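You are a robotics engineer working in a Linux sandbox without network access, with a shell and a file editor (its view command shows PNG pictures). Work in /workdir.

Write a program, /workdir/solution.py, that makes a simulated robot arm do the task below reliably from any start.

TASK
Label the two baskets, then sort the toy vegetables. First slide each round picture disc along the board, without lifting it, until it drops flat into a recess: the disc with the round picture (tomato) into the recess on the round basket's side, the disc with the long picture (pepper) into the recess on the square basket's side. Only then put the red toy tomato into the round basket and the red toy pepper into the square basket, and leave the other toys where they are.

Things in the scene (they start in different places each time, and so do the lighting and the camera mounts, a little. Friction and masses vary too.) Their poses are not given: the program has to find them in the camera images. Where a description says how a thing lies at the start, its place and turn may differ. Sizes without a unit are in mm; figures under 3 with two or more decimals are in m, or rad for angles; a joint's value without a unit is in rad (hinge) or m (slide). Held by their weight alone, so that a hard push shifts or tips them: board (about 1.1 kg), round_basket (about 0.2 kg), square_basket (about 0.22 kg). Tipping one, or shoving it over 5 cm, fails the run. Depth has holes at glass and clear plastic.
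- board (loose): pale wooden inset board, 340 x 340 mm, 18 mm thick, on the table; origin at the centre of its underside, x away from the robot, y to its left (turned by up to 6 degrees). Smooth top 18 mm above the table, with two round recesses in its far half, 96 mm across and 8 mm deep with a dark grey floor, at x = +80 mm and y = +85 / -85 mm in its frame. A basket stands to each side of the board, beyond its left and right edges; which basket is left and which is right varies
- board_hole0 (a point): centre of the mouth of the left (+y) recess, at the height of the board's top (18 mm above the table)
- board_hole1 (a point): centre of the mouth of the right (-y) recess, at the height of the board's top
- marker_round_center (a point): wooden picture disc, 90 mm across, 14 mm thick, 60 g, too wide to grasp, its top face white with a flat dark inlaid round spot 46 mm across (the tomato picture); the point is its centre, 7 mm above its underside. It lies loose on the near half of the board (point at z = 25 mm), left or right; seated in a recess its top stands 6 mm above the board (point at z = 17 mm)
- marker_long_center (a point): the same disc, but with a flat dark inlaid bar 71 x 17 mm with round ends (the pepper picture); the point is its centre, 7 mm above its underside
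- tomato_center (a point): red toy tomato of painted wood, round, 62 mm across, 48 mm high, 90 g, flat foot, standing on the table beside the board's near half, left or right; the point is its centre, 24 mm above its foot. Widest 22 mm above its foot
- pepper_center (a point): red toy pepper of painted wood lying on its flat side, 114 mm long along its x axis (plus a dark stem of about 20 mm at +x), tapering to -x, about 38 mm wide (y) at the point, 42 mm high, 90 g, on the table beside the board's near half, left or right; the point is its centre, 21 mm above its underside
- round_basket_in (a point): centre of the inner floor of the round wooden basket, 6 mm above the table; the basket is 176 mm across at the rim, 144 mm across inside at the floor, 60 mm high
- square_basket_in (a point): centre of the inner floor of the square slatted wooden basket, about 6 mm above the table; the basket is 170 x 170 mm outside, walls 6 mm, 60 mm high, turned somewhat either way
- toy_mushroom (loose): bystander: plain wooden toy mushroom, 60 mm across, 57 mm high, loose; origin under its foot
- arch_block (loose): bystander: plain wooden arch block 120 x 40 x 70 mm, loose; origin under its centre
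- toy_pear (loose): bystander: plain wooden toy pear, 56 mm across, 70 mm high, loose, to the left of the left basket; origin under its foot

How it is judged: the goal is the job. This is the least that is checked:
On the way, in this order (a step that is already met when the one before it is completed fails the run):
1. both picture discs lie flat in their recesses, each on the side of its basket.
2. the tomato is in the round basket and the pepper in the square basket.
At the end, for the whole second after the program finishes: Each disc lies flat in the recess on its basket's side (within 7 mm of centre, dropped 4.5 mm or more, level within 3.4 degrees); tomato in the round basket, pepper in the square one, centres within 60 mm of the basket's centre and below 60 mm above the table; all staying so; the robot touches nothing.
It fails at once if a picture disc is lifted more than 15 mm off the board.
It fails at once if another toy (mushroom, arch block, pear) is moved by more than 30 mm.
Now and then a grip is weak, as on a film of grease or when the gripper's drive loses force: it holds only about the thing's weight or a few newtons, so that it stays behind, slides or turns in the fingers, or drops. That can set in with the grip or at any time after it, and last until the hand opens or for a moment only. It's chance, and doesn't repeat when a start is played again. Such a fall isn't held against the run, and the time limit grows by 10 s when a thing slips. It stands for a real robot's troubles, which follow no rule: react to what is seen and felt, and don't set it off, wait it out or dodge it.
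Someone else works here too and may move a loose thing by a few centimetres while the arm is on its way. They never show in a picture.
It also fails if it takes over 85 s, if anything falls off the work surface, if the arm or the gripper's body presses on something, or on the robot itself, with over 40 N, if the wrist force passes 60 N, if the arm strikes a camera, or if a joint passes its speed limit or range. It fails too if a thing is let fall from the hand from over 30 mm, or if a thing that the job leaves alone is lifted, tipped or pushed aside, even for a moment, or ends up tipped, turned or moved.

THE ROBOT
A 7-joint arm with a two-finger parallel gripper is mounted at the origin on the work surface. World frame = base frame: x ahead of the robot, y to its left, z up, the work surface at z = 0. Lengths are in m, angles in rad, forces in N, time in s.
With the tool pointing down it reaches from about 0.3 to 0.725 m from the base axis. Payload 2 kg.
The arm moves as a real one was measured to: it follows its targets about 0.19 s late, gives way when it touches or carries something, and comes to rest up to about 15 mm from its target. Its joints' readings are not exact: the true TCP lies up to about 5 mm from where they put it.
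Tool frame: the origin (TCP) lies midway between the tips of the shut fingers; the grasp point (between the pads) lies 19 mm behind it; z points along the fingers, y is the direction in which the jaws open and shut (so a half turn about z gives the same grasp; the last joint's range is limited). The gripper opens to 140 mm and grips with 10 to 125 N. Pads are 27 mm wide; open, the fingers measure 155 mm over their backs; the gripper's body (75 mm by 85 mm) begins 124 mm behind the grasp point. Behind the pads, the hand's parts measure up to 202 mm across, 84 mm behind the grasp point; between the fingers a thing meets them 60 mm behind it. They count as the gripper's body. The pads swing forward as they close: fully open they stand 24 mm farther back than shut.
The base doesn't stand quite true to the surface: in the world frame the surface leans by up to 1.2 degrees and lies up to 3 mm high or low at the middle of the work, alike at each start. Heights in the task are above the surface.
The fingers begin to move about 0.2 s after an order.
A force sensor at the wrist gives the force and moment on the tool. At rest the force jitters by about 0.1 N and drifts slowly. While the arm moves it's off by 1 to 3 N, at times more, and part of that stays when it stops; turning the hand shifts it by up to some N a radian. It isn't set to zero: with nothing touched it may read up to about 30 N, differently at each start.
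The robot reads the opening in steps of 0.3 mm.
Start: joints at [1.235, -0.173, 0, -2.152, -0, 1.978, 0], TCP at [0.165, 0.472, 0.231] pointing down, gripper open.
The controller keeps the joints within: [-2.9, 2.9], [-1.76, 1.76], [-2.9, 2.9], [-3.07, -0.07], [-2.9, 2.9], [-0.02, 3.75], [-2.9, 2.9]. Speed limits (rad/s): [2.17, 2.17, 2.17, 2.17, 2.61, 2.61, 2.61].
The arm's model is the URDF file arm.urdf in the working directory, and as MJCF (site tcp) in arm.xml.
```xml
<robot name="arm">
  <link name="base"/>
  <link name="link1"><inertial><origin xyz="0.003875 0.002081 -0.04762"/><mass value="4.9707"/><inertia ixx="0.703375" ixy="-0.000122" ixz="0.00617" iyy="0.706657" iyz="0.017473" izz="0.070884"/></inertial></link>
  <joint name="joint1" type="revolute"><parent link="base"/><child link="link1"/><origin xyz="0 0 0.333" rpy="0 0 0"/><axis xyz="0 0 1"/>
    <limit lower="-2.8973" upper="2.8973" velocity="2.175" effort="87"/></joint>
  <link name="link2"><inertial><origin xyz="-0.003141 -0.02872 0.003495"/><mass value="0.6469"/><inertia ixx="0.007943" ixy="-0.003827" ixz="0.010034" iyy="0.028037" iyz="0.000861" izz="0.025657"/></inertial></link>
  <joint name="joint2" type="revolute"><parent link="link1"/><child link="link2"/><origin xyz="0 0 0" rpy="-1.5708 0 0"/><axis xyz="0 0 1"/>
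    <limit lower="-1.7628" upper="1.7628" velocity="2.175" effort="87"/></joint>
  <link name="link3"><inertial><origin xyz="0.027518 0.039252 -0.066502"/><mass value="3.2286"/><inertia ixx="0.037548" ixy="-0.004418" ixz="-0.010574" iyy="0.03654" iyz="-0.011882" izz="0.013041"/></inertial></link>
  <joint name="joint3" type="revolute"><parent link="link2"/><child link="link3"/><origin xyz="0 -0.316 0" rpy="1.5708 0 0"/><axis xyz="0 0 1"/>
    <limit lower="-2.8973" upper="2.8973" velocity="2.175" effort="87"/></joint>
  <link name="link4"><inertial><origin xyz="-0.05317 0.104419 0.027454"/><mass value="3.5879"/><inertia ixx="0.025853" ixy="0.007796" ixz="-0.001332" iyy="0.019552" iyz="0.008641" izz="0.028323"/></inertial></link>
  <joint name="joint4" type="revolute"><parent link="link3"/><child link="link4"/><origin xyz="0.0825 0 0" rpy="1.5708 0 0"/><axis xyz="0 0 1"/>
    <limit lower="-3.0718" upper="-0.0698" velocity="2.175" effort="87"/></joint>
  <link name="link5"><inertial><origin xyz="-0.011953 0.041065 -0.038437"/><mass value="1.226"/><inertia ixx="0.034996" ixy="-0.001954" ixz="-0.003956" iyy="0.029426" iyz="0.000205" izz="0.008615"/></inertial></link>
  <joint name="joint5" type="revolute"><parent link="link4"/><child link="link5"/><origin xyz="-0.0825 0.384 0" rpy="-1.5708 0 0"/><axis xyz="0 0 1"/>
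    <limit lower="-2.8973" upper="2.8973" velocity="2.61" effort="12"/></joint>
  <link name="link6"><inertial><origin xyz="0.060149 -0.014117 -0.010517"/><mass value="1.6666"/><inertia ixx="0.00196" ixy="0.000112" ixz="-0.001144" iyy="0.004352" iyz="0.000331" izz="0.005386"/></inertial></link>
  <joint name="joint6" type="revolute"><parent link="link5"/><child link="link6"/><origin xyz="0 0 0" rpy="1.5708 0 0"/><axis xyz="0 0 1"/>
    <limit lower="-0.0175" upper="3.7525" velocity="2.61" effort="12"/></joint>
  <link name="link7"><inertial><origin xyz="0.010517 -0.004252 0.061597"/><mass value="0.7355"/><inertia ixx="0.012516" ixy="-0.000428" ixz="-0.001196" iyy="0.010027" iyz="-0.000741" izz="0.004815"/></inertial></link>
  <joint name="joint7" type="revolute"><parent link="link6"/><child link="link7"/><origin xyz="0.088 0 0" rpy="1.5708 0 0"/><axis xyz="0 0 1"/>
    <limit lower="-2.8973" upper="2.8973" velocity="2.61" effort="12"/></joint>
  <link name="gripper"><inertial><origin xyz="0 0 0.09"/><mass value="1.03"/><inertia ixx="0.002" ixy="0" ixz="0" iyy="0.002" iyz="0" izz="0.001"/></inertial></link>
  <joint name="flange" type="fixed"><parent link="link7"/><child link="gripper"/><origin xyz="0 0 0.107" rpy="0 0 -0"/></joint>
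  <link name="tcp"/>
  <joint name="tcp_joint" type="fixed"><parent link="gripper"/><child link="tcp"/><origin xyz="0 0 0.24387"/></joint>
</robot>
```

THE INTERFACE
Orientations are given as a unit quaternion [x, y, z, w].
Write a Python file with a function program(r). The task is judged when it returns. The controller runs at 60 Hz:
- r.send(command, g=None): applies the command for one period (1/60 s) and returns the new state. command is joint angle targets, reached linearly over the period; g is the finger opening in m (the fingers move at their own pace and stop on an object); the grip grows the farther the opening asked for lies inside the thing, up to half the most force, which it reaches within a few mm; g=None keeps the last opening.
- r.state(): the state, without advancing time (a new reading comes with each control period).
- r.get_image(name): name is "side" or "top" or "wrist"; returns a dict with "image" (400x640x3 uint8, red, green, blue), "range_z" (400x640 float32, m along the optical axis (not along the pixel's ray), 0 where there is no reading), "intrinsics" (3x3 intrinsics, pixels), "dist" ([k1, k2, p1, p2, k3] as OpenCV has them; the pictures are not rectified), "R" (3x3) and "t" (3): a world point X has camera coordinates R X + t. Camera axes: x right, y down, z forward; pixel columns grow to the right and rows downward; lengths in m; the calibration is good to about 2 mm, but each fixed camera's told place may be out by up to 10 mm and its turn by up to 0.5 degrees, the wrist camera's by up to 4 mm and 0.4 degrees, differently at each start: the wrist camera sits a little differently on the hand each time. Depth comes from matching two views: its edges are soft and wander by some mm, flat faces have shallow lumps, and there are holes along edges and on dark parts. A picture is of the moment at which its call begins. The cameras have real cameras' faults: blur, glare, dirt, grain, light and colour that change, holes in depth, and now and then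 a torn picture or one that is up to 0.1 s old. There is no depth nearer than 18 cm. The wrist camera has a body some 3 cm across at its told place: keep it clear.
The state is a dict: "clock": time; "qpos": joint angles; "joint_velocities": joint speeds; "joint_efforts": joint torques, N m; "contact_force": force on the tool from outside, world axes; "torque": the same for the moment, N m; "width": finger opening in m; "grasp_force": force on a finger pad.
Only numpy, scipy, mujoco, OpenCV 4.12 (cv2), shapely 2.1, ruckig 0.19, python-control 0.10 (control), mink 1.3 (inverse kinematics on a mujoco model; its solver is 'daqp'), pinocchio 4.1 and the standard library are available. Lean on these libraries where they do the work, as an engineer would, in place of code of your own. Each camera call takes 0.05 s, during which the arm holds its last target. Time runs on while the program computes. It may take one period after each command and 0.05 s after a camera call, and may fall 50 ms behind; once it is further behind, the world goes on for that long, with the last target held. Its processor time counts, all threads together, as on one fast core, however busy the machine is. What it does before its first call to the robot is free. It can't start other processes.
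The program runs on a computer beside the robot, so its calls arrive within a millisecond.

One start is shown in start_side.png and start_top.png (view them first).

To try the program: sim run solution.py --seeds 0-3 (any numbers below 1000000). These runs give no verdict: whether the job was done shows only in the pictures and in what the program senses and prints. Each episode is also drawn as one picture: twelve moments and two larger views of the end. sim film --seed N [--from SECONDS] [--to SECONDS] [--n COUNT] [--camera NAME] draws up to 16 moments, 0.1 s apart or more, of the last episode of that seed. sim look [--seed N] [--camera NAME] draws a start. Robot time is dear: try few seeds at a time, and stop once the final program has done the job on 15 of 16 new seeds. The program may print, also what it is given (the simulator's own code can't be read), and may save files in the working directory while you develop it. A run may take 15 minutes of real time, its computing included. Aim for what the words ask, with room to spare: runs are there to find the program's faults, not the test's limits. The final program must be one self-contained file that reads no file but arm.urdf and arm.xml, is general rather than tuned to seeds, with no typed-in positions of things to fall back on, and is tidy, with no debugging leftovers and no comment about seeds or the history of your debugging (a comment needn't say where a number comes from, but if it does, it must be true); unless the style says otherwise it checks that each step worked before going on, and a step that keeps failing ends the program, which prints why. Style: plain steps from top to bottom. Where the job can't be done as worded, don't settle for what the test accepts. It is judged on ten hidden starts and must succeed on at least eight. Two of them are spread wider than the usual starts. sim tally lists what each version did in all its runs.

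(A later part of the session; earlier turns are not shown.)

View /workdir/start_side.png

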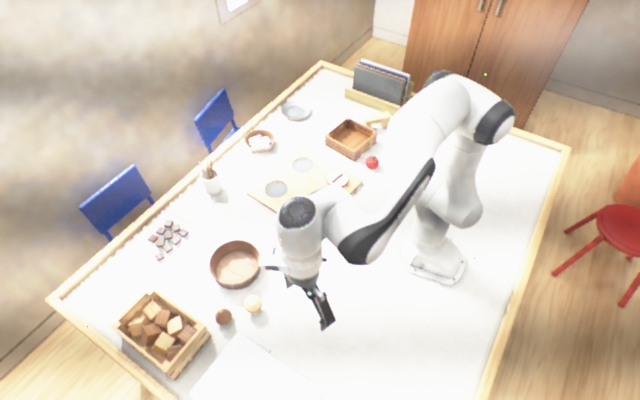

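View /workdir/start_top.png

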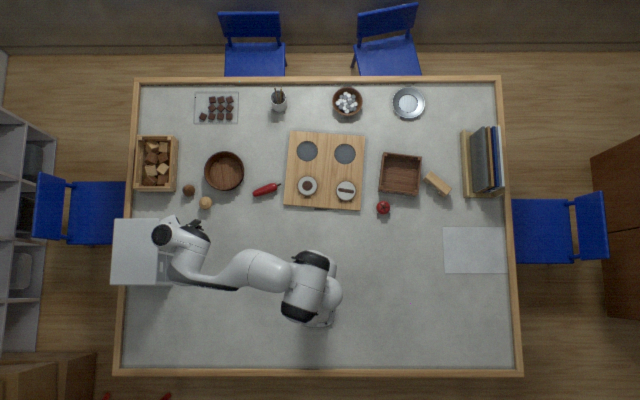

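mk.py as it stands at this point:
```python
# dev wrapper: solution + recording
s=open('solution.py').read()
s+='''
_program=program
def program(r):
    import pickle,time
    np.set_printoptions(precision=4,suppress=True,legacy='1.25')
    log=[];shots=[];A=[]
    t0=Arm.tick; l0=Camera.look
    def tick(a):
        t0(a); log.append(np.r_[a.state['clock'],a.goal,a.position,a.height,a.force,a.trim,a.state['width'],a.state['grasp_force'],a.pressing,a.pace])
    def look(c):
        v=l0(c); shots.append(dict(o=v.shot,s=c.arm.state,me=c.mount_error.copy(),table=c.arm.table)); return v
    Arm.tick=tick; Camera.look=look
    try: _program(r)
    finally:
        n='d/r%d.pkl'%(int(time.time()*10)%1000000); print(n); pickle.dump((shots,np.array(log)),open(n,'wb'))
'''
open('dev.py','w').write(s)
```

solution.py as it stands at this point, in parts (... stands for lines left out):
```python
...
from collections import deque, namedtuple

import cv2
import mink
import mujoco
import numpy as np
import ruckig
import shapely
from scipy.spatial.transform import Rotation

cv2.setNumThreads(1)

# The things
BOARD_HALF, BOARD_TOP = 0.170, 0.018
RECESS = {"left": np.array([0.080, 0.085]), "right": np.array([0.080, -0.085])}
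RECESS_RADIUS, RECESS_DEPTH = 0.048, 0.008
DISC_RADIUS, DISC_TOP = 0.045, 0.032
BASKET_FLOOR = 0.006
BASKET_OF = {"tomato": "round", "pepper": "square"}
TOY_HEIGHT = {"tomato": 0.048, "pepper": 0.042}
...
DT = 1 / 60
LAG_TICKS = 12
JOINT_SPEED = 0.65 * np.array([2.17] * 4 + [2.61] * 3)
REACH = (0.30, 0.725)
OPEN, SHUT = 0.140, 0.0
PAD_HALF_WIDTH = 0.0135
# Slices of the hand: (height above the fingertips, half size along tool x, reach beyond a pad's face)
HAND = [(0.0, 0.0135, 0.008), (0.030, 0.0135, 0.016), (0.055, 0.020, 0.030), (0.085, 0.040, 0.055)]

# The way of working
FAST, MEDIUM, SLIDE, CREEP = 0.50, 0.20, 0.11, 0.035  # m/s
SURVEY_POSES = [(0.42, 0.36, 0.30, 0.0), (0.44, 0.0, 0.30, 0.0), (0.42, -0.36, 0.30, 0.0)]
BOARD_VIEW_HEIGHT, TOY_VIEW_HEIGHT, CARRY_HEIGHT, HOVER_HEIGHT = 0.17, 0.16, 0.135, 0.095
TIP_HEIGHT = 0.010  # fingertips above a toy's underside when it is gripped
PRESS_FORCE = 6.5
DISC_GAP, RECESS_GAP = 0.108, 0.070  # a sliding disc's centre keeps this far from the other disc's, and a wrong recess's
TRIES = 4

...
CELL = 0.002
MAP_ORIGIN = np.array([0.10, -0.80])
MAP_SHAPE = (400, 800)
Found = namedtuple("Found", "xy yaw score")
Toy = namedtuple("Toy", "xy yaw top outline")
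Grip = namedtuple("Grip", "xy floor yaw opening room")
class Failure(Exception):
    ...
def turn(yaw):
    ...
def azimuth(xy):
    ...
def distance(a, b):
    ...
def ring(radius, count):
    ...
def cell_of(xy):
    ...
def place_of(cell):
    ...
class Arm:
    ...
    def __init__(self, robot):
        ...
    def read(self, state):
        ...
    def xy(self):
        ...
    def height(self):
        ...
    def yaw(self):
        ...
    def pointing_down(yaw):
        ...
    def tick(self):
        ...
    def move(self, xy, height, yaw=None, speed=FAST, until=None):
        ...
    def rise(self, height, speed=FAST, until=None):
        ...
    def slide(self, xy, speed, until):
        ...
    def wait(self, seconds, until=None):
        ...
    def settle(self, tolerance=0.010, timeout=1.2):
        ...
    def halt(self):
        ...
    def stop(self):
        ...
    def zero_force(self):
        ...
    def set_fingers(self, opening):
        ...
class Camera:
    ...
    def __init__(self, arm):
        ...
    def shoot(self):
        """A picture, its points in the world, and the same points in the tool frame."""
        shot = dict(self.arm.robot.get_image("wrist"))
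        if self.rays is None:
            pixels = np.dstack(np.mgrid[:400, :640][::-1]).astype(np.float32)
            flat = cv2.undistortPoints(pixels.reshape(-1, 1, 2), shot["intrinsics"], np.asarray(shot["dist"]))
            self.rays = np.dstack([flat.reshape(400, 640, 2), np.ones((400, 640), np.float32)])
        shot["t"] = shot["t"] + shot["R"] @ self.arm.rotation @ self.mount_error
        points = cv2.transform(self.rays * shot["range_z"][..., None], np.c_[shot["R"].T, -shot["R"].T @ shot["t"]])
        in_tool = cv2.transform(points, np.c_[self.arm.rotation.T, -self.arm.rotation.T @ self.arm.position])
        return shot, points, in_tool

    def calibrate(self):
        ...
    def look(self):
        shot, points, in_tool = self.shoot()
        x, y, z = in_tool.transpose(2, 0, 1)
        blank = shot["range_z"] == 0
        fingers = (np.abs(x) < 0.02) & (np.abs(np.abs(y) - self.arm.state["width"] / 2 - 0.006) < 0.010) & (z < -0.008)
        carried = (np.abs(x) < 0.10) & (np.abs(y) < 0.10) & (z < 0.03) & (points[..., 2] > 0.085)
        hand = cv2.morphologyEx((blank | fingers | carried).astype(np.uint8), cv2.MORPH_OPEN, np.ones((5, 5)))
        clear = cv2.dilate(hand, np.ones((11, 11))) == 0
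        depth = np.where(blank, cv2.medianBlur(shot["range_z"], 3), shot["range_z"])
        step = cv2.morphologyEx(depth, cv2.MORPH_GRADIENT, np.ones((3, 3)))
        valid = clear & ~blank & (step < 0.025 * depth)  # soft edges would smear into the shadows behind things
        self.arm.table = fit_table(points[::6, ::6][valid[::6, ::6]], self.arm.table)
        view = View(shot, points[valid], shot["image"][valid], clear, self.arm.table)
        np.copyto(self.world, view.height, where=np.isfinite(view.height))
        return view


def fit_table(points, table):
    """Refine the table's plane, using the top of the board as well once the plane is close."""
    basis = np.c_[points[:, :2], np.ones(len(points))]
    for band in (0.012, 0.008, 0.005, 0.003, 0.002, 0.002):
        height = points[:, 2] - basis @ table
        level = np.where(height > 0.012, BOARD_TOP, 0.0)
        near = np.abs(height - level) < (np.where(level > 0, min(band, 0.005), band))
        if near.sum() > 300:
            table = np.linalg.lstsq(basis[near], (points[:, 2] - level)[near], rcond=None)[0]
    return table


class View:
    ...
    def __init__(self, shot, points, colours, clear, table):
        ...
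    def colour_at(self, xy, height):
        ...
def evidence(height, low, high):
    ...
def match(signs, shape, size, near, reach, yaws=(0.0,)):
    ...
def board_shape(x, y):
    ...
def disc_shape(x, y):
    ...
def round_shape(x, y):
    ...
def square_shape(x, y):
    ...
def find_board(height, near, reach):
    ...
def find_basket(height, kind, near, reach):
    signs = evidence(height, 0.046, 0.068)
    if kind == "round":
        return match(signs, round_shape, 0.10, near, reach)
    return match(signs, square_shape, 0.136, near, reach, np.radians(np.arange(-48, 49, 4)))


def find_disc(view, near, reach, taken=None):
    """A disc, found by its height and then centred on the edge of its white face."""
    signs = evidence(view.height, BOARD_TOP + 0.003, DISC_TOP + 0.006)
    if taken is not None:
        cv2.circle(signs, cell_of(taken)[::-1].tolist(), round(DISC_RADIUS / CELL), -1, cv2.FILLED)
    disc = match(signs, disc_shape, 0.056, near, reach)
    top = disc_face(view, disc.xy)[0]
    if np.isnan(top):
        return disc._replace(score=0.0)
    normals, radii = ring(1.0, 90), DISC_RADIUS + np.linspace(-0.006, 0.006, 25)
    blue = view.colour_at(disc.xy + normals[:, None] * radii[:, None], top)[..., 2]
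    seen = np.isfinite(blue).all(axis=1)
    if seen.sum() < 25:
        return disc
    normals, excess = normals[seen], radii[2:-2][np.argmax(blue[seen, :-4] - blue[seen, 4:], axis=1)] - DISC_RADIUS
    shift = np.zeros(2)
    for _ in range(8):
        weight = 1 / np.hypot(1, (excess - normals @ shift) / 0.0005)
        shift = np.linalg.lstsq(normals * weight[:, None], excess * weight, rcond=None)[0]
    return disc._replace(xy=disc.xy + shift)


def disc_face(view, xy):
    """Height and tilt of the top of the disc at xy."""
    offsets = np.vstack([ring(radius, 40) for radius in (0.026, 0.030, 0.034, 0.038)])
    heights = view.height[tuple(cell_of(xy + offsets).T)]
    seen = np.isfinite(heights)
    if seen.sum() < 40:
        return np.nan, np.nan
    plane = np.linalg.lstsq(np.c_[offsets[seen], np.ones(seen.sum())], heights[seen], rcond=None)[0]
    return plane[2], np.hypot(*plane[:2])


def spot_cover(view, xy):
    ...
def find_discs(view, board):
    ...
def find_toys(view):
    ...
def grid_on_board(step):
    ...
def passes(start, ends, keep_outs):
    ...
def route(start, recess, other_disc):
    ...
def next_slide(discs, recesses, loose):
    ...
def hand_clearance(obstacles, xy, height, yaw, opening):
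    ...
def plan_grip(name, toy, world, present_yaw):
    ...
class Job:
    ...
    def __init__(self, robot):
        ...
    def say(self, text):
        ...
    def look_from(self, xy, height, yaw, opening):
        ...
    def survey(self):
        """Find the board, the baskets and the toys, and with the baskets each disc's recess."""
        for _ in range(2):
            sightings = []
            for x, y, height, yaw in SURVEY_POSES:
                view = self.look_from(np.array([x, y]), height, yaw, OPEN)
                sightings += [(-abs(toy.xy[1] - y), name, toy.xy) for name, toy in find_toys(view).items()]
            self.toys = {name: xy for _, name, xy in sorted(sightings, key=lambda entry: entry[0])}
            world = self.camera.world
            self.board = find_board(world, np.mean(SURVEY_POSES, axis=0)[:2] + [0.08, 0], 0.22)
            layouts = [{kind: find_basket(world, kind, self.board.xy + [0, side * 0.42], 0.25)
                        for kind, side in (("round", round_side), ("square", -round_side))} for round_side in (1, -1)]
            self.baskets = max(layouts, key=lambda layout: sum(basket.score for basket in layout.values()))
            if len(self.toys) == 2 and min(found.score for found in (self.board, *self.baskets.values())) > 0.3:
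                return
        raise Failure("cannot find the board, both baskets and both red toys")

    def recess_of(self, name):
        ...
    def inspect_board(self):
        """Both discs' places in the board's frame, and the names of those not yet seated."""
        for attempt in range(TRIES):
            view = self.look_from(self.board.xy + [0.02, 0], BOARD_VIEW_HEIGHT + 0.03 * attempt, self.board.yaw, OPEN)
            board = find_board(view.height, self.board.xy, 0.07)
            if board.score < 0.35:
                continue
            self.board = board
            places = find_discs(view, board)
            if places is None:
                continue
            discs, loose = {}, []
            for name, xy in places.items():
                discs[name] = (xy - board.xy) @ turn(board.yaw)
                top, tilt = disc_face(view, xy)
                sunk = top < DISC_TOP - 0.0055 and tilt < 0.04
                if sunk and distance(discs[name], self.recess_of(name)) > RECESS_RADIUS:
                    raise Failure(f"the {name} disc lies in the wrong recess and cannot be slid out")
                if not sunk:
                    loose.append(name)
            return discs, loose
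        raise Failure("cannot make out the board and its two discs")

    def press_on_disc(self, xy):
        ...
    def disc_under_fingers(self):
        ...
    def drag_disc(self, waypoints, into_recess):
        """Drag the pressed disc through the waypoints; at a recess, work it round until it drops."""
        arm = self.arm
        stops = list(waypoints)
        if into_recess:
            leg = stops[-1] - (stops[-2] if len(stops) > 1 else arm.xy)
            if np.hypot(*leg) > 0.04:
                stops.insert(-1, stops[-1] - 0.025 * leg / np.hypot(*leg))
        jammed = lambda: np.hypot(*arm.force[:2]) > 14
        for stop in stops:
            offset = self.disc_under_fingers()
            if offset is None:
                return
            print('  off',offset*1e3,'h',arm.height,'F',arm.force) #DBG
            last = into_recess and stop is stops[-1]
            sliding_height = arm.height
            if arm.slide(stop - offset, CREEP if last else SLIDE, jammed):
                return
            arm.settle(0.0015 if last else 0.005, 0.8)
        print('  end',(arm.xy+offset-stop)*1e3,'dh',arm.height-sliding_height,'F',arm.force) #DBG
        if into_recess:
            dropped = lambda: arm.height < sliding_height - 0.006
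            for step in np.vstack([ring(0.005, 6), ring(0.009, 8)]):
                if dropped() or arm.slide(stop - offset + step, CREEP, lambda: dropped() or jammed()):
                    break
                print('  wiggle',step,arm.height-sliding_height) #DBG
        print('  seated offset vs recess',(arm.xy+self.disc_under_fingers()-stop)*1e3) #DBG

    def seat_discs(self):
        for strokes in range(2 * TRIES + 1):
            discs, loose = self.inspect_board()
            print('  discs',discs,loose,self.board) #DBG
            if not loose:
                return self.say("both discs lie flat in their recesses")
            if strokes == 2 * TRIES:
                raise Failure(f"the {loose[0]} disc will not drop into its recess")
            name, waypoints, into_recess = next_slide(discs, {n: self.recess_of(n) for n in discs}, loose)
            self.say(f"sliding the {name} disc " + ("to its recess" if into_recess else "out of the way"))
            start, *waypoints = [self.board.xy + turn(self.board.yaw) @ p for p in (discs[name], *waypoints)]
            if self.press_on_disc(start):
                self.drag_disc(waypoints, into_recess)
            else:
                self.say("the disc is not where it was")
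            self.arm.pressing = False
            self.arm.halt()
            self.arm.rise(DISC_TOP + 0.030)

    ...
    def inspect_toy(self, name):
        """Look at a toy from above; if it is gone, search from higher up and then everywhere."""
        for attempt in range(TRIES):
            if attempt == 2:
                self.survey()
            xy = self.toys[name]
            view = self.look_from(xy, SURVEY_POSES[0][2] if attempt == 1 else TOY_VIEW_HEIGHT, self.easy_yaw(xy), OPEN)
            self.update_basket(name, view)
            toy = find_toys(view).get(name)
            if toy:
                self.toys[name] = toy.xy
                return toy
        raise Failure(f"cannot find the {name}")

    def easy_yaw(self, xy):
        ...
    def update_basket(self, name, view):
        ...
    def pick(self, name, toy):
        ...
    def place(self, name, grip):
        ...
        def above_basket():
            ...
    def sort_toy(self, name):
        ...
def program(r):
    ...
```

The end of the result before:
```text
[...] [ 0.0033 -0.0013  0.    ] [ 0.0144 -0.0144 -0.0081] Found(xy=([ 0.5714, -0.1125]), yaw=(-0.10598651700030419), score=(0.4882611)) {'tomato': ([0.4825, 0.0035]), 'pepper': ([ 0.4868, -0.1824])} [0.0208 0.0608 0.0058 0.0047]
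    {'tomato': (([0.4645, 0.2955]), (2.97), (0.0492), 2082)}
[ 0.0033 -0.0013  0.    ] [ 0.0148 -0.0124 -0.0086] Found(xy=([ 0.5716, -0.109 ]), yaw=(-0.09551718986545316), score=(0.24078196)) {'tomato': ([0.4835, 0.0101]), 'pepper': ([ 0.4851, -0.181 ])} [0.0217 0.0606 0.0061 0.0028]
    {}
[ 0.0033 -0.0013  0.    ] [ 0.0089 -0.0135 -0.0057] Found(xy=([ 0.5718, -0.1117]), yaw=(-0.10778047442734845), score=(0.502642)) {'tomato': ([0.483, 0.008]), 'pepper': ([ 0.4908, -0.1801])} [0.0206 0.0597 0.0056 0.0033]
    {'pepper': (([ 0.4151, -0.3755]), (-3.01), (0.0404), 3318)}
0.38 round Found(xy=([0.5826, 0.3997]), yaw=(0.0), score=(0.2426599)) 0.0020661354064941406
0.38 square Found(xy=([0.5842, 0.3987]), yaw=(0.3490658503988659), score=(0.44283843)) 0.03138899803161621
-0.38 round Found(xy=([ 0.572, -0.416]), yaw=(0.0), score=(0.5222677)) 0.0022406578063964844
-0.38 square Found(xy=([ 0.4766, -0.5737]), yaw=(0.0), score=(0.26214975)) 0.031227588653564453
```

```bash
cd /workdir; python - <<'E'
s=open('solution.py').read()
a=s.index('        depth = np.where(blank, cv2.med'); b=s.index('        self.arm.table = fit_table')
s=s[:a]+"        valid = clear & ~blank\n"+s[b:]
s=s.replace('''        shot["t"] = shot["t"] +''','''        shot["range_z"] = sharpen(shot["range_z"])
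        shot["t"] = shot["t"] +''')
s=s.replace('''def fit_table(''','''def sharpen(depth):
    """Snap soft depth edges to the nearer or the farther surface, so that they do not smear the maps."""
    kernel = np.ones((5, 5))
    near, far = cv2.erode(np.where(depth > 0, depth, 9.0), kernel), cv2.dilate(depth, kernel)
    edge = (depth > 0) & (far - near > 0.02 * depth) & (depth > 0.215)
    return np.where(edge, np.where(depth - near < far - depth, near, far), depth)


def fit_table(''')
s=s.replace('''    normals, radii = ring(1.0, 90), DISC_RADIUS + np.linspace(-0.006, 0.006, 25)''','''    normals, radii = ring(1.0, 90), DISC_RADIUS + np.linspace(-0.008, 0.008, 33)''')
open('solution.py','w').write(s)
E
python t1.py | sed 's/np.float..//g;s/array//g' | grep -v '^    \[' | cut -c1-200
```

View /workdir/d/m.png

```text
--- 6 [-0.     -0.0009  0.    ]
[-0.0001 -0.0009  0.    ] [ 0.0198 -0.0203 -0.0027] Found(xy=([ 0.5351, -0.0289]), yaw=(-0.03795233209811599), score=(0.25505245)) None [0.0249 0.0707 0.007  0.0051]
    {'tomato': (([0.4456, 0.2834]), (-2.68), (0.049), 2430)}
[-0.0001 -0.0009  0.    ] [ 0.0148 -0.0222 -0.0034] Found(xy=([ 0.536 , -0.0337]), yaw=(-0.034306803952142445), score=(0.56572706)) {'tomato': ([0.4491, 0.0507]), 'pepper': ([ 0.5226, -0.0603])} [0.02
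    {'tomato': (([0.4493, 0.2709]), (2.91), (0.0492), 2414)}
[-0.0001 -0.0009  0.    ] [ 0.0157 -0.0202 -0.0039] Found(xy=([ 0.5357, -0.03  ]), yaw=(-0.028616214020120927), score=(0.38551095)) {'tomato': ([0.4561, 0.0511]), 'pepper': ([ 0.5266, -0.057 ])} [0.02
    {'tomato': (([0.4471, 0.2698]), (3.12), (0.0494), 1982)}
[ 0.0001 -0.0009  0.    ] [ 0.0096 -0.0212 -0.0036] Found(xy=([ 0.535, -0.037]), yaw=(-0.03377808429616741), score=(0.4368497)) {'tomato': ([0.4481, 0.0488]), 'pepper': ([ 0.5224, -0.0689])} [0.0269 0
    {'pepper': (([ 0.3887, -0.3582]), (2.88), (0.0402), 3854)}
0.38 round Found(xy=([0.5758, 0.4212]), yaw=(0.0), score=(0.31994468)) 0.0020542144775390625
0.38 square Found(xy=([0.574 , 0.4228]), yaw=(-0.6753511506095161), score=(0.20160256)) 0.030052661895751953
-0.38 round Found(xy=([ 0.5613, -0.3553]), yaw=(0.0), score=(0.37915653)) 0.002141237258911133
-0.38 square Found(xy=([ 0.56 , -0.355]), yaw=(-0.06531557341290947), score=(0.7905021)) 0.030658483505249023
--- 8 [0.001  0.0015 0.    ]
[0.0011 0.0014 0.    ] [ 0.0188 -0.0148 -0.0078] Found(xy=([ 0.5215, -0.0305]), yaw=(0.03827390588021496), score=(0.27315173)) None [0.0233 0.0608 0.0039 0.004 ]
    {'tomato': (([0.3797, 0.3411]), (1.36), (0.049), 2734)}
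[0.0011 0.0014 0.    ] [ 0.0144 -0.0167 -0.0069] Found(xy=([ 0.5239, -0.034 ]), yaw=(0.04193933287162988), score=(0.5840241)) {'tomato': ([0.4738, 0.055 ]), 'pepper': ([ 0.4279, -0.0788])} [0.0218 0.0
    {'pepper': (([ 0.4157, -0.3061]), (1.3), (0.0403), 3494), 'tomato': (([0.3801, 0.329 ]), (2.84), (0.0497), 1908)}
[0.0011 0.0014 0.    ] [ 0.015 -0.015 -0.007] Found(xy=([ 0.5233, -0.0314]), yaw=(0.04684711732923739), score=(0.38086125)) {'tomato': ([0.4803, 0.0555]), 'pepper': ([ 0.4288, -0.0774])} [0.0243 0.06 
    {}
[0.0011 0.0015 0.    ] [ 0.0088 -0.0157 -0.0052] Found(xy=([ 0.5252, -0.037 ]), yaw=(0.0446891681568481), score=(0.4496107)) {'tomato': ([0.4755, 0.0555]), 'pepper': ([ 0.4268, -0.0858])} [0.0237 0.06
    {'pepper': (([ 0.4146, -0.319 ]), (1.33), (0.04), 4056)}
0.38 round Found(xy=([0.6611, 0.274 ]), yaw=(0.0), score=(0.6904152)) 0.0021505355834960938
0.38 square Found(xy=([0.6606, 0.274 ]), yaw=(0.16510497671528954), score=(0.2779674)) 0.032956600189208984
-0.38 round Found(xy=([ 0.5413, -0.465 ]), yaw=(0.0), score=(0.32847953)) 0.0025315284729003906
-0.38 square Found(xy=([ 0.542 , -0.4648]), yaw=(-0.20943951023931956), score=(0.59141886)) 0.03358101844787598
--- 9 [-0.0002 -0.0015  0.    ]
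[-0.0003 -0.0015  0.    ] [ 0.0134 -0.0172 -0.004 ] Found(xy=([0.558 , 0.0467]), yaw=(0.04369009796739182), score=(0.42111057)) None [0.0238 0.0628 0.0057 0.0043]
    {'tomato': (([0.4976, 0.291 ]), (1.1), (0.0488), 2668)}
[-0.0003 -0.0015  0.    ] [ 0.0088 -0.0186 -0.0036] Found(xy=([0.5585, 0.0436]), yaw=(0.04330766052822243), score=(0.48434278)) {'tomato': ([0.5396, 0.1336]), 'pepper': ([0.4989, 0.019 ])} [0.023  0.0
    {'pepper': (([ 0.3553, -0.258 ]), (1.94), (0.0406), 3918), 'tomato': (([0.4995, 0.2822]), (2.73), (0.0497), 2526)}
[-0.0003 -0.0015  0.    ] [ 0.0093 -0.0172 -0.0038] Found(xy=([0.5592, 0.0472]), yaw=(0.051051377051962596), score=(0.30683276)) None [0.0228 0.0624 0.0048 0.0049]
    {'tomato': (([0.4988, 0.2802]), (3.07), (0.0497), 2014)}
[-0.0002 -0.0015  0.    ] [ 0.0034 -0.0178 -0.0029] Found(xy=([0.5582, 0.0412]), yaw=(0.05494359214243919), score=(0.2676987)) None [0.0225 0.0626 0.0055 0.0043]
    {'pepper': (([ 0.3537, -0.2647]), (1.93), (0.0402), 3916)}
0.38 round Found(xy=([0.5056, 0.4914]), yaw=(0.0), score=(0.27203393)) 0.0023136138916015625
0.38 square Found(xy=([0.5048, 0.4901]), yaw=(0.20943951023931956), score=(0.5183642)) 0.03139853477478027
-0.38 round Found(xy=([ 0.516 , -0.4066]), yaw=(0.0), score=(0.7700879)) 0.00234222412109375
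-0.38 square Found(xy=([ 0.5154, -0.406 ]), yaw=(0.8190151376077051), score=(0.28814048)) 0.03200268745422363
--- 11 [ 0.0033 -0.0013  0.    ]
[ 0.0033 -0.0013  0.    ] [ 0.0187 -0.0124 -0.0097] Found(xy=([ 0.5673, -0.108 ]), yaw=(-0.12173420438959734), score=(0.18364942)) None [0.0276 0.0624 0.0059 0.0035]
    {'tomato': (([0.4623, 0.3032]), (1.6), (0.0493), 2648)}
[ 0.0033 -0.0013  0.    ] [ 0.0144 -0.0143 -0.0081] Found(xy=([ 0.5704, -0.1118]), yaw=(-0.11024385617621414), score=(0.4874458)) {'tomato': ([0.4767, 0.0067]), 'pepper': ([ 0.4838, -0.1763])} [0.0224
    {'tomato': (([0.4648, 0.2943]), (3.1), (0.0493), 2434)}
[ 0.0033 -0.0013  0.    ] [ 0.0148 -0.0125 -0.0086] Found(xy=([ 0.5705, -0.1078]), yaw=(-0.09534536560183464), score=(0.24757907)) {'tomato': ([0.4831, 0.0106]), 'pepper': ([ 0.4837, -0.1799])} [0.022
    {}
[ 0.0033 -0.0013  0.    ] [ 0.0087 -0.0135 -0.0057] Found(xy=([ 0.5704, -0.1129]), yaw=(-0.10687314183997018), score=(0.5001757)) {'tomato': ([0.4799, 0.0013]), 'pepper': ([ 0.4892, -0.1836])} [0.0234
    {'pepper': (([ 0.4162, -0.3748]), (-3.01), (0.0404), 3788)}
0.38 round Found(xy=([0.5814, 0.399 ]), yaw=(0.0), score=(0.26821142)) 0.002341747283935547
0.38 square Found(xy=([0.5806, 0.399 ]), yaw=(0.3773858533689645), score=(0.39429915)) 0.03342437744140625
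-0.38 round Found(xy=([ 0.572, -0.416]), yaw=(0.0), score=(0.75117993)) 0.002445220947265625
-0.38 square Found(xy=([ 0.571 , -0.4151]), yaw=(0.5879411219874838), score=(0.32696965)) 0.03164505958557129
```

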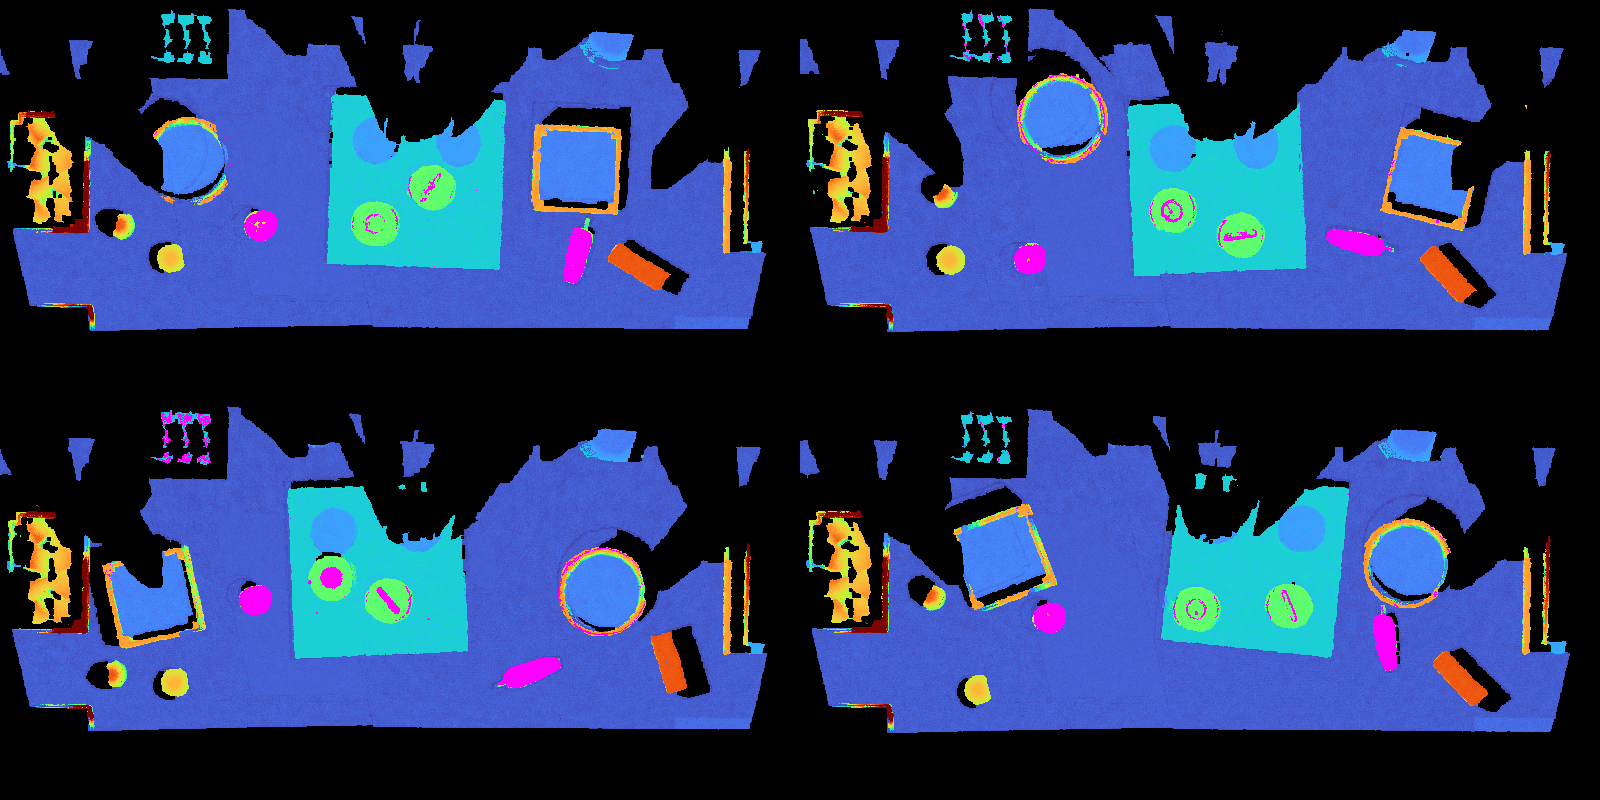

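```bash
cd /workdir; python - <<'E'
s=open('solution.py').read()
a=s.index('    normals, radii = ring(1.0, 90)'); b=s.index('def disc_face')
s=s[:a]+'''    return disc._replace(xy=centre_on_edge(view, disc.xy, DISC_RADIUS, top, lambda rgb: rgb[..., 2]))


def find_recess(view, near):
    """A recess's centre, from the edge between its grey floor and the wood."""
    return centre_on_edge(view, near, RECESS_RADIUS, BOARD_TOP - RECESS_DEPTH / 2,
                          lambda rgb: rgb[..., 2] / (rgb[..., 0] + rgb[..., 2] + 1))


def centre_on_edge(view, xy, radius, height, shade):
    """Fit a level circle near xy to the places where shade(colour) falls off outwards."""
    normals, steps = ring(1.0, 90), np.linspace(-0.009, 0.009, 37)
    for _ in range(2):
        shades = shade(view.colour_at(xy + normals[:, None] * (radius + steps[:, None]), height))
        seen = np.isfinite(shades).all(axis=1)
        if seen.sum() < 30:
            break
        excess = steps[2:-2][np.argmax(shades[seen, :-4] - shades[seen, 4:], axis=1)]
        fit = least_squares(lambda p: np.r_[normals[seen] @ p[:2] + p[2] - excess, p[2]], np.zeros(3),
                            loss="soft_l1", f_scale=0.0005, x_scale=0.001)
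        xy = xy + fit.x[:2]
    return xy


'''+s[b:]
s=s.replace("from scipy.spatial","from scipy.optimize import least_squares\nfrom scipy.spatial")
s=s.replace("signs = evidence(height, 0.046, 0.068)","signs = evidence(np.nan_to_num(height), 0.046, 0.068)")
s=s.replace('''            sightings = []
            for x, y, height, yaw in SURVEY_POSES:
                view = self.look_from(np.array([x, y]), height, yaw, OPEN)
                sightings += [(-abs(toy.xy[1] - y), name, toy.xy) for name, toy in find_toys(view).items()]
            self.toys = {name: xy for _, name, xy in sorted(sightings, key=lambda entry: entry[0])}
            world = self.camera.world
            self.board = find_board(world, np.mean(SURVEY_POSES, axis=0)[:2] + [0.08, 0], 0.22)
            layouts = [{kind: find_basket(world, kind, self.board.xy + [0, side * 0.42], 0.25)
                        for kind, side in (("round", round_side), ("square", -round_side))} for round_side in (1, -1)]
''','''            left, right, middle = (self.look_from(np.array(xy), SURVEY_HEIGHT, 0.0, OPEN) for xy in SURVEY_SPOTS)
            self.toys = {name: toy.xy for view in (middle, left, right) for name, toy in find_toys(view).items()}
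            self.board = find_board(middle.height, self.arm.xy, 0.24)
            sides = [(left, self.board.xy + [0, 0.42]), (right, self.board.xy - [0, 0.42])]
            layouts = [{kind: find_basket(view.height, kind, near, 0.25) for kind, (view, near) in zip(kinds, sides)}
                       for kinds in (("round", "square"), ("square", "round"))]
''')
s=s.replace("SURVEY_POSES = [(0.42, 0.36, 0.30, 0.0), (0.44, 0.0, 0.30, 0.0), (0.42, -0.36, 0.30, 0.0)]","SURVEY_SPOTS, SURVEY_HEIGHT = [(0.46, 0.38), (0.46, -0.38), (0.48, 0.0)], 0.30")
s=s.replace("SURVEY_POSES[0][2]","SURVEY_HEIGHT")
s=s.replace('''            return discs, loose
''','''            return view, discs, loose
''').replace("            discs, loose = self.inspect_board()","            view, discs, loose = self.inspect_board()")
s=s.replace('''            if self.press_on_disc(start):
''','''            if into_recess:
                print('  recess shift',1e3*(find_recess(view, waypoints[-1])-waypoints[-1])) #DBG
                waypoints[-1] = find_recess(view, waypoints[-1])
            if self.press_on_disc(start):
''')
open('solution.py','w').write(s)
E
python t1.py | sed 's/np.float..//g;s/array//g' | grep 'yaw' | grep -v ^0.38 | grep -v ^-0.38| sed 's/.*score//' | cut -c1-100; python mk.py; sim run dev.py --seeds 0
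```

```text
=(0.25505245)) None [0.0314 0.059  0.0189 0.0037]
=(0.56572706)) {'tomato': ([0.4526, 0.0488]), 'pepper': ([ 0.525 , -0.0634])} [0.0251 0.0583 0.0136 
=(0.38551095)) {'tomato': ([0.4519, 0.0514]), 'pepper': ([ 0.5243, -0.0602])} [0.0264 0.0579 0.0162 
=(0.4368497)) {'tomato': ([0.452, 0.047]), 'pepper': ([ 0.5239, -0.0653])} [0.0262 0.0597 0.0165 0.0
=(0.27315173)) None [0.0246 0.062  0.0091 0.0037]
=(0.5840241)) {'tomato': ([0.4774, 0.0539]), 'pepper': ([ 0.4281, -0.0825])} [0.0217 0.0647 0.0148 0
=(0.38086125)) {'tomato': ([0.4765, 0.0553]), 'pepper': ([ 0.4278, -0.0809])} [0.0223 0.0603 0.0154 
=(0.4496107)) {'tomato': ([0.4786, 0.053 ]), 'pepper': ([ 0.4295, -0.0835])} [0.0249 0.0592 0.017  0
=(0.42111057)) None [0.0216 0.0612 0.0143 0.0039]
=(0.48434278)) {'tomato': ([0.5434, 0.1343]), 'pepper': ([0.498 , 0.0226])} [0.0223 0.0597 0.016  0.
=(0.30683276)) None [0.0228 0.0609 0.0212 0.0061]
=(0.2676987)) None [0.0262 0.0615 0.0098 0.0044]
=(0.18364942)) None [0.0219 0.0616 0.0094 0.0036]
=(0.4874458)) {'tomato': ([0.4805, 0.0068]), 'pepper': ([ 0.4867, -0.1786])} [0.023  0.0612 0.0154 0
=(0.24757907)) {'tomato': ([0.4797, 0.008 ]), 'pepper': ([ 0.4867, -0.177 ])} [0.0236 0.0619 0.0166 
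=(0.5001757)) {'tomato': ([0.4807, 0.0051]), 'pepper': ([ 0.4871, -0.1803])} [0.0244 0.0598 0.0153 0
seed 0: ran (60.61 s, 0.26 s of it while the program computed)
  peaks (forces smoothed over 0.04 s; joint_speed as a share of its limit): {'wrist_N': 13.85, 'joint_speed': 0.6}
  printed:
    Found(xy=array([ 0.5836, -0.0205]), yaw=-0.1062910844844892, score=0.6952778) {'round': Found(xy=array([0.614, 0.314]), yaw=0.0, score=0.89904016), 'square': Found(xy=array([ 0.5445, -0.3938]), yaw=0.2792526803190927, score=0.8409139)} {'pepper': array([ 0.3788, -0.3206]), 'tomato': array([0.4065, 0.2765])}
      discs {'tomato': array([-0.0089, -0.0537]), 'pepper': array([-0.0967,  0.09  ])} ['tomato', 'pepper'] Found(xy=array([ 0.5847, -0.018 ]), yaw=-0.09981207007357618, score=0.5477394)
      9.6 s  sliding the tomato disc to its recess
      recess shift [ 0.026  -0.7459]
      off [-1.1771  0.8536] h 0.030581578341134254 F [-1.7339  0.436   7.3039]
      off [-1.3006  0.6776] h 0.030476460376712766 F [-1.3895  0.0763  7.7643]
      end [-0.2804  2.1704] dh -0.00741855913629056 F [-1.2722  0.0817  5.1676]
      seated offset vs recess [-0.4091  1.9355]
      discs {'tomato': array([0.0814, 0.0832]), 'pepper': array([-0.0962,  0.0894])} ['pepper'] Found(xy=array([ 0.584 , -0.0177]), yaw=-0.10317208713784641, score=0.6242183)
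     19.6 s  sliding the pepper disc to its recess
      recess shift [ 0.5557 -0.4171]
      off [0.6408 0.6286] h 0.03060114213207681 F [-1.2063 -0.2034  4.4313]
      off [1.3264 0.7087] h 0.029919222870733238 F [-1.2421 -0.7462  7.2418]
      end [-0.8136 -0.6645] dh -0.007390987784957316 F [-1.5021  0.0069  5.1994]
      seated offset vs recess [-1.4024  0.9756]
      discs {'tomato': array([0.0809, 0.0831]), 'pepper': array([ 0.0794, -0.0867])} [] Found(xy=array([ 0.584 , -0.0179]), yaw=-0.1027379048548722, score=0.61736304)
     29.1 s  both discs lie flat in their recesses
      basket Found(xy=array([0.612, 0.316]), yaw=0.0, score=0.3593156) [0.614 0.314]
     30.8 s  fetching the tomato
      grip Grip(xy=array([0.4029, 0.2766]), floor=0.0015606247, yaw=-0.10317208713784641, opening=0.08713343190178272, room=0.014) (array([0.4029, 0.2766]), 2.5240147036591254, 0.049560625)
      at grip [-1.6883 -1.9397] 0.005219715642537015 [ 0.0379 -0.0387 -0.4381]
      closed 0.057835 63.07220378250349 [-0.8207 -0.6959  1.4242]
      basket Found(xy=array([0.6165, 0.316 ]), yaw=0.0, score=0.63233185) [0.612 0.316]
      held 0.057835 63.072974860842805
      down 0.012755651357793746 0.011487929865401349 [-2.7787 -0.9944  7.4414] 0.057835
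      basket Found(xy=array([0.6146, 0.3164]), yaw=0.0, score=0.8749321) [0.6165 0.316 ]
     42.4 s  the tomato lies in the round basket
      basket Found(xy=array([ 0.546, -0.39 ]), yaw=0.2792526803190927, score=0.6219551) [ 0.5445 -0.3938]
     45.2 s  fetching the pepper
      grip Grip(xy=array([ 0.3796, -0.315 ]), floor=0.0, yaw=-1.9062617557818933, opening=0.06914911221144024, room=0.012500804003584916) (array([ 0.3796, -0.315 ]), 1.2353308978078998, 0.040458266)
      at grip [-1.1491  2.0073] 0.008199422563720691 [ 0.0285 -0.2813 -0.011 ]
      closed 0.036045999999999995 62.88008870120393 [-0.2221  0.4411  1.5343]
      basket Found(xy=array([ 0.548, -0.39 ]), yaw=0.2792526803190927, score=0.62907994) [ 0.546 -0.39 ]
      held 0.036045999999999995 62.85945772528066
      down 0.01472001882579076 0.013868859109324413 [-2.4623  1.373   8.5295] 0.036045999999999995
      basket Found(xy=array([ 0.548, -0.39 ]), yaw=0.2792526803190927, score=0.8451461) [ 0.548 -0.39 ]
     57.0 s  the pepper lies in the square basket
      discs {'tomato': array([0.0812, 0.0832]), 'pepper': array([ 0.0794, -0.0868])} [] Found(xy=array([ 0.584 , -0.0178]), yaw=-0.10129910317484807, score=0.59782094)
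     59.1 s  both discs lie flat in their recesses
     59.1 s  done
    d/r230548.pkl
seed 0 drawn, picture: /workdir/pics/film_6_0.png
1 run
```

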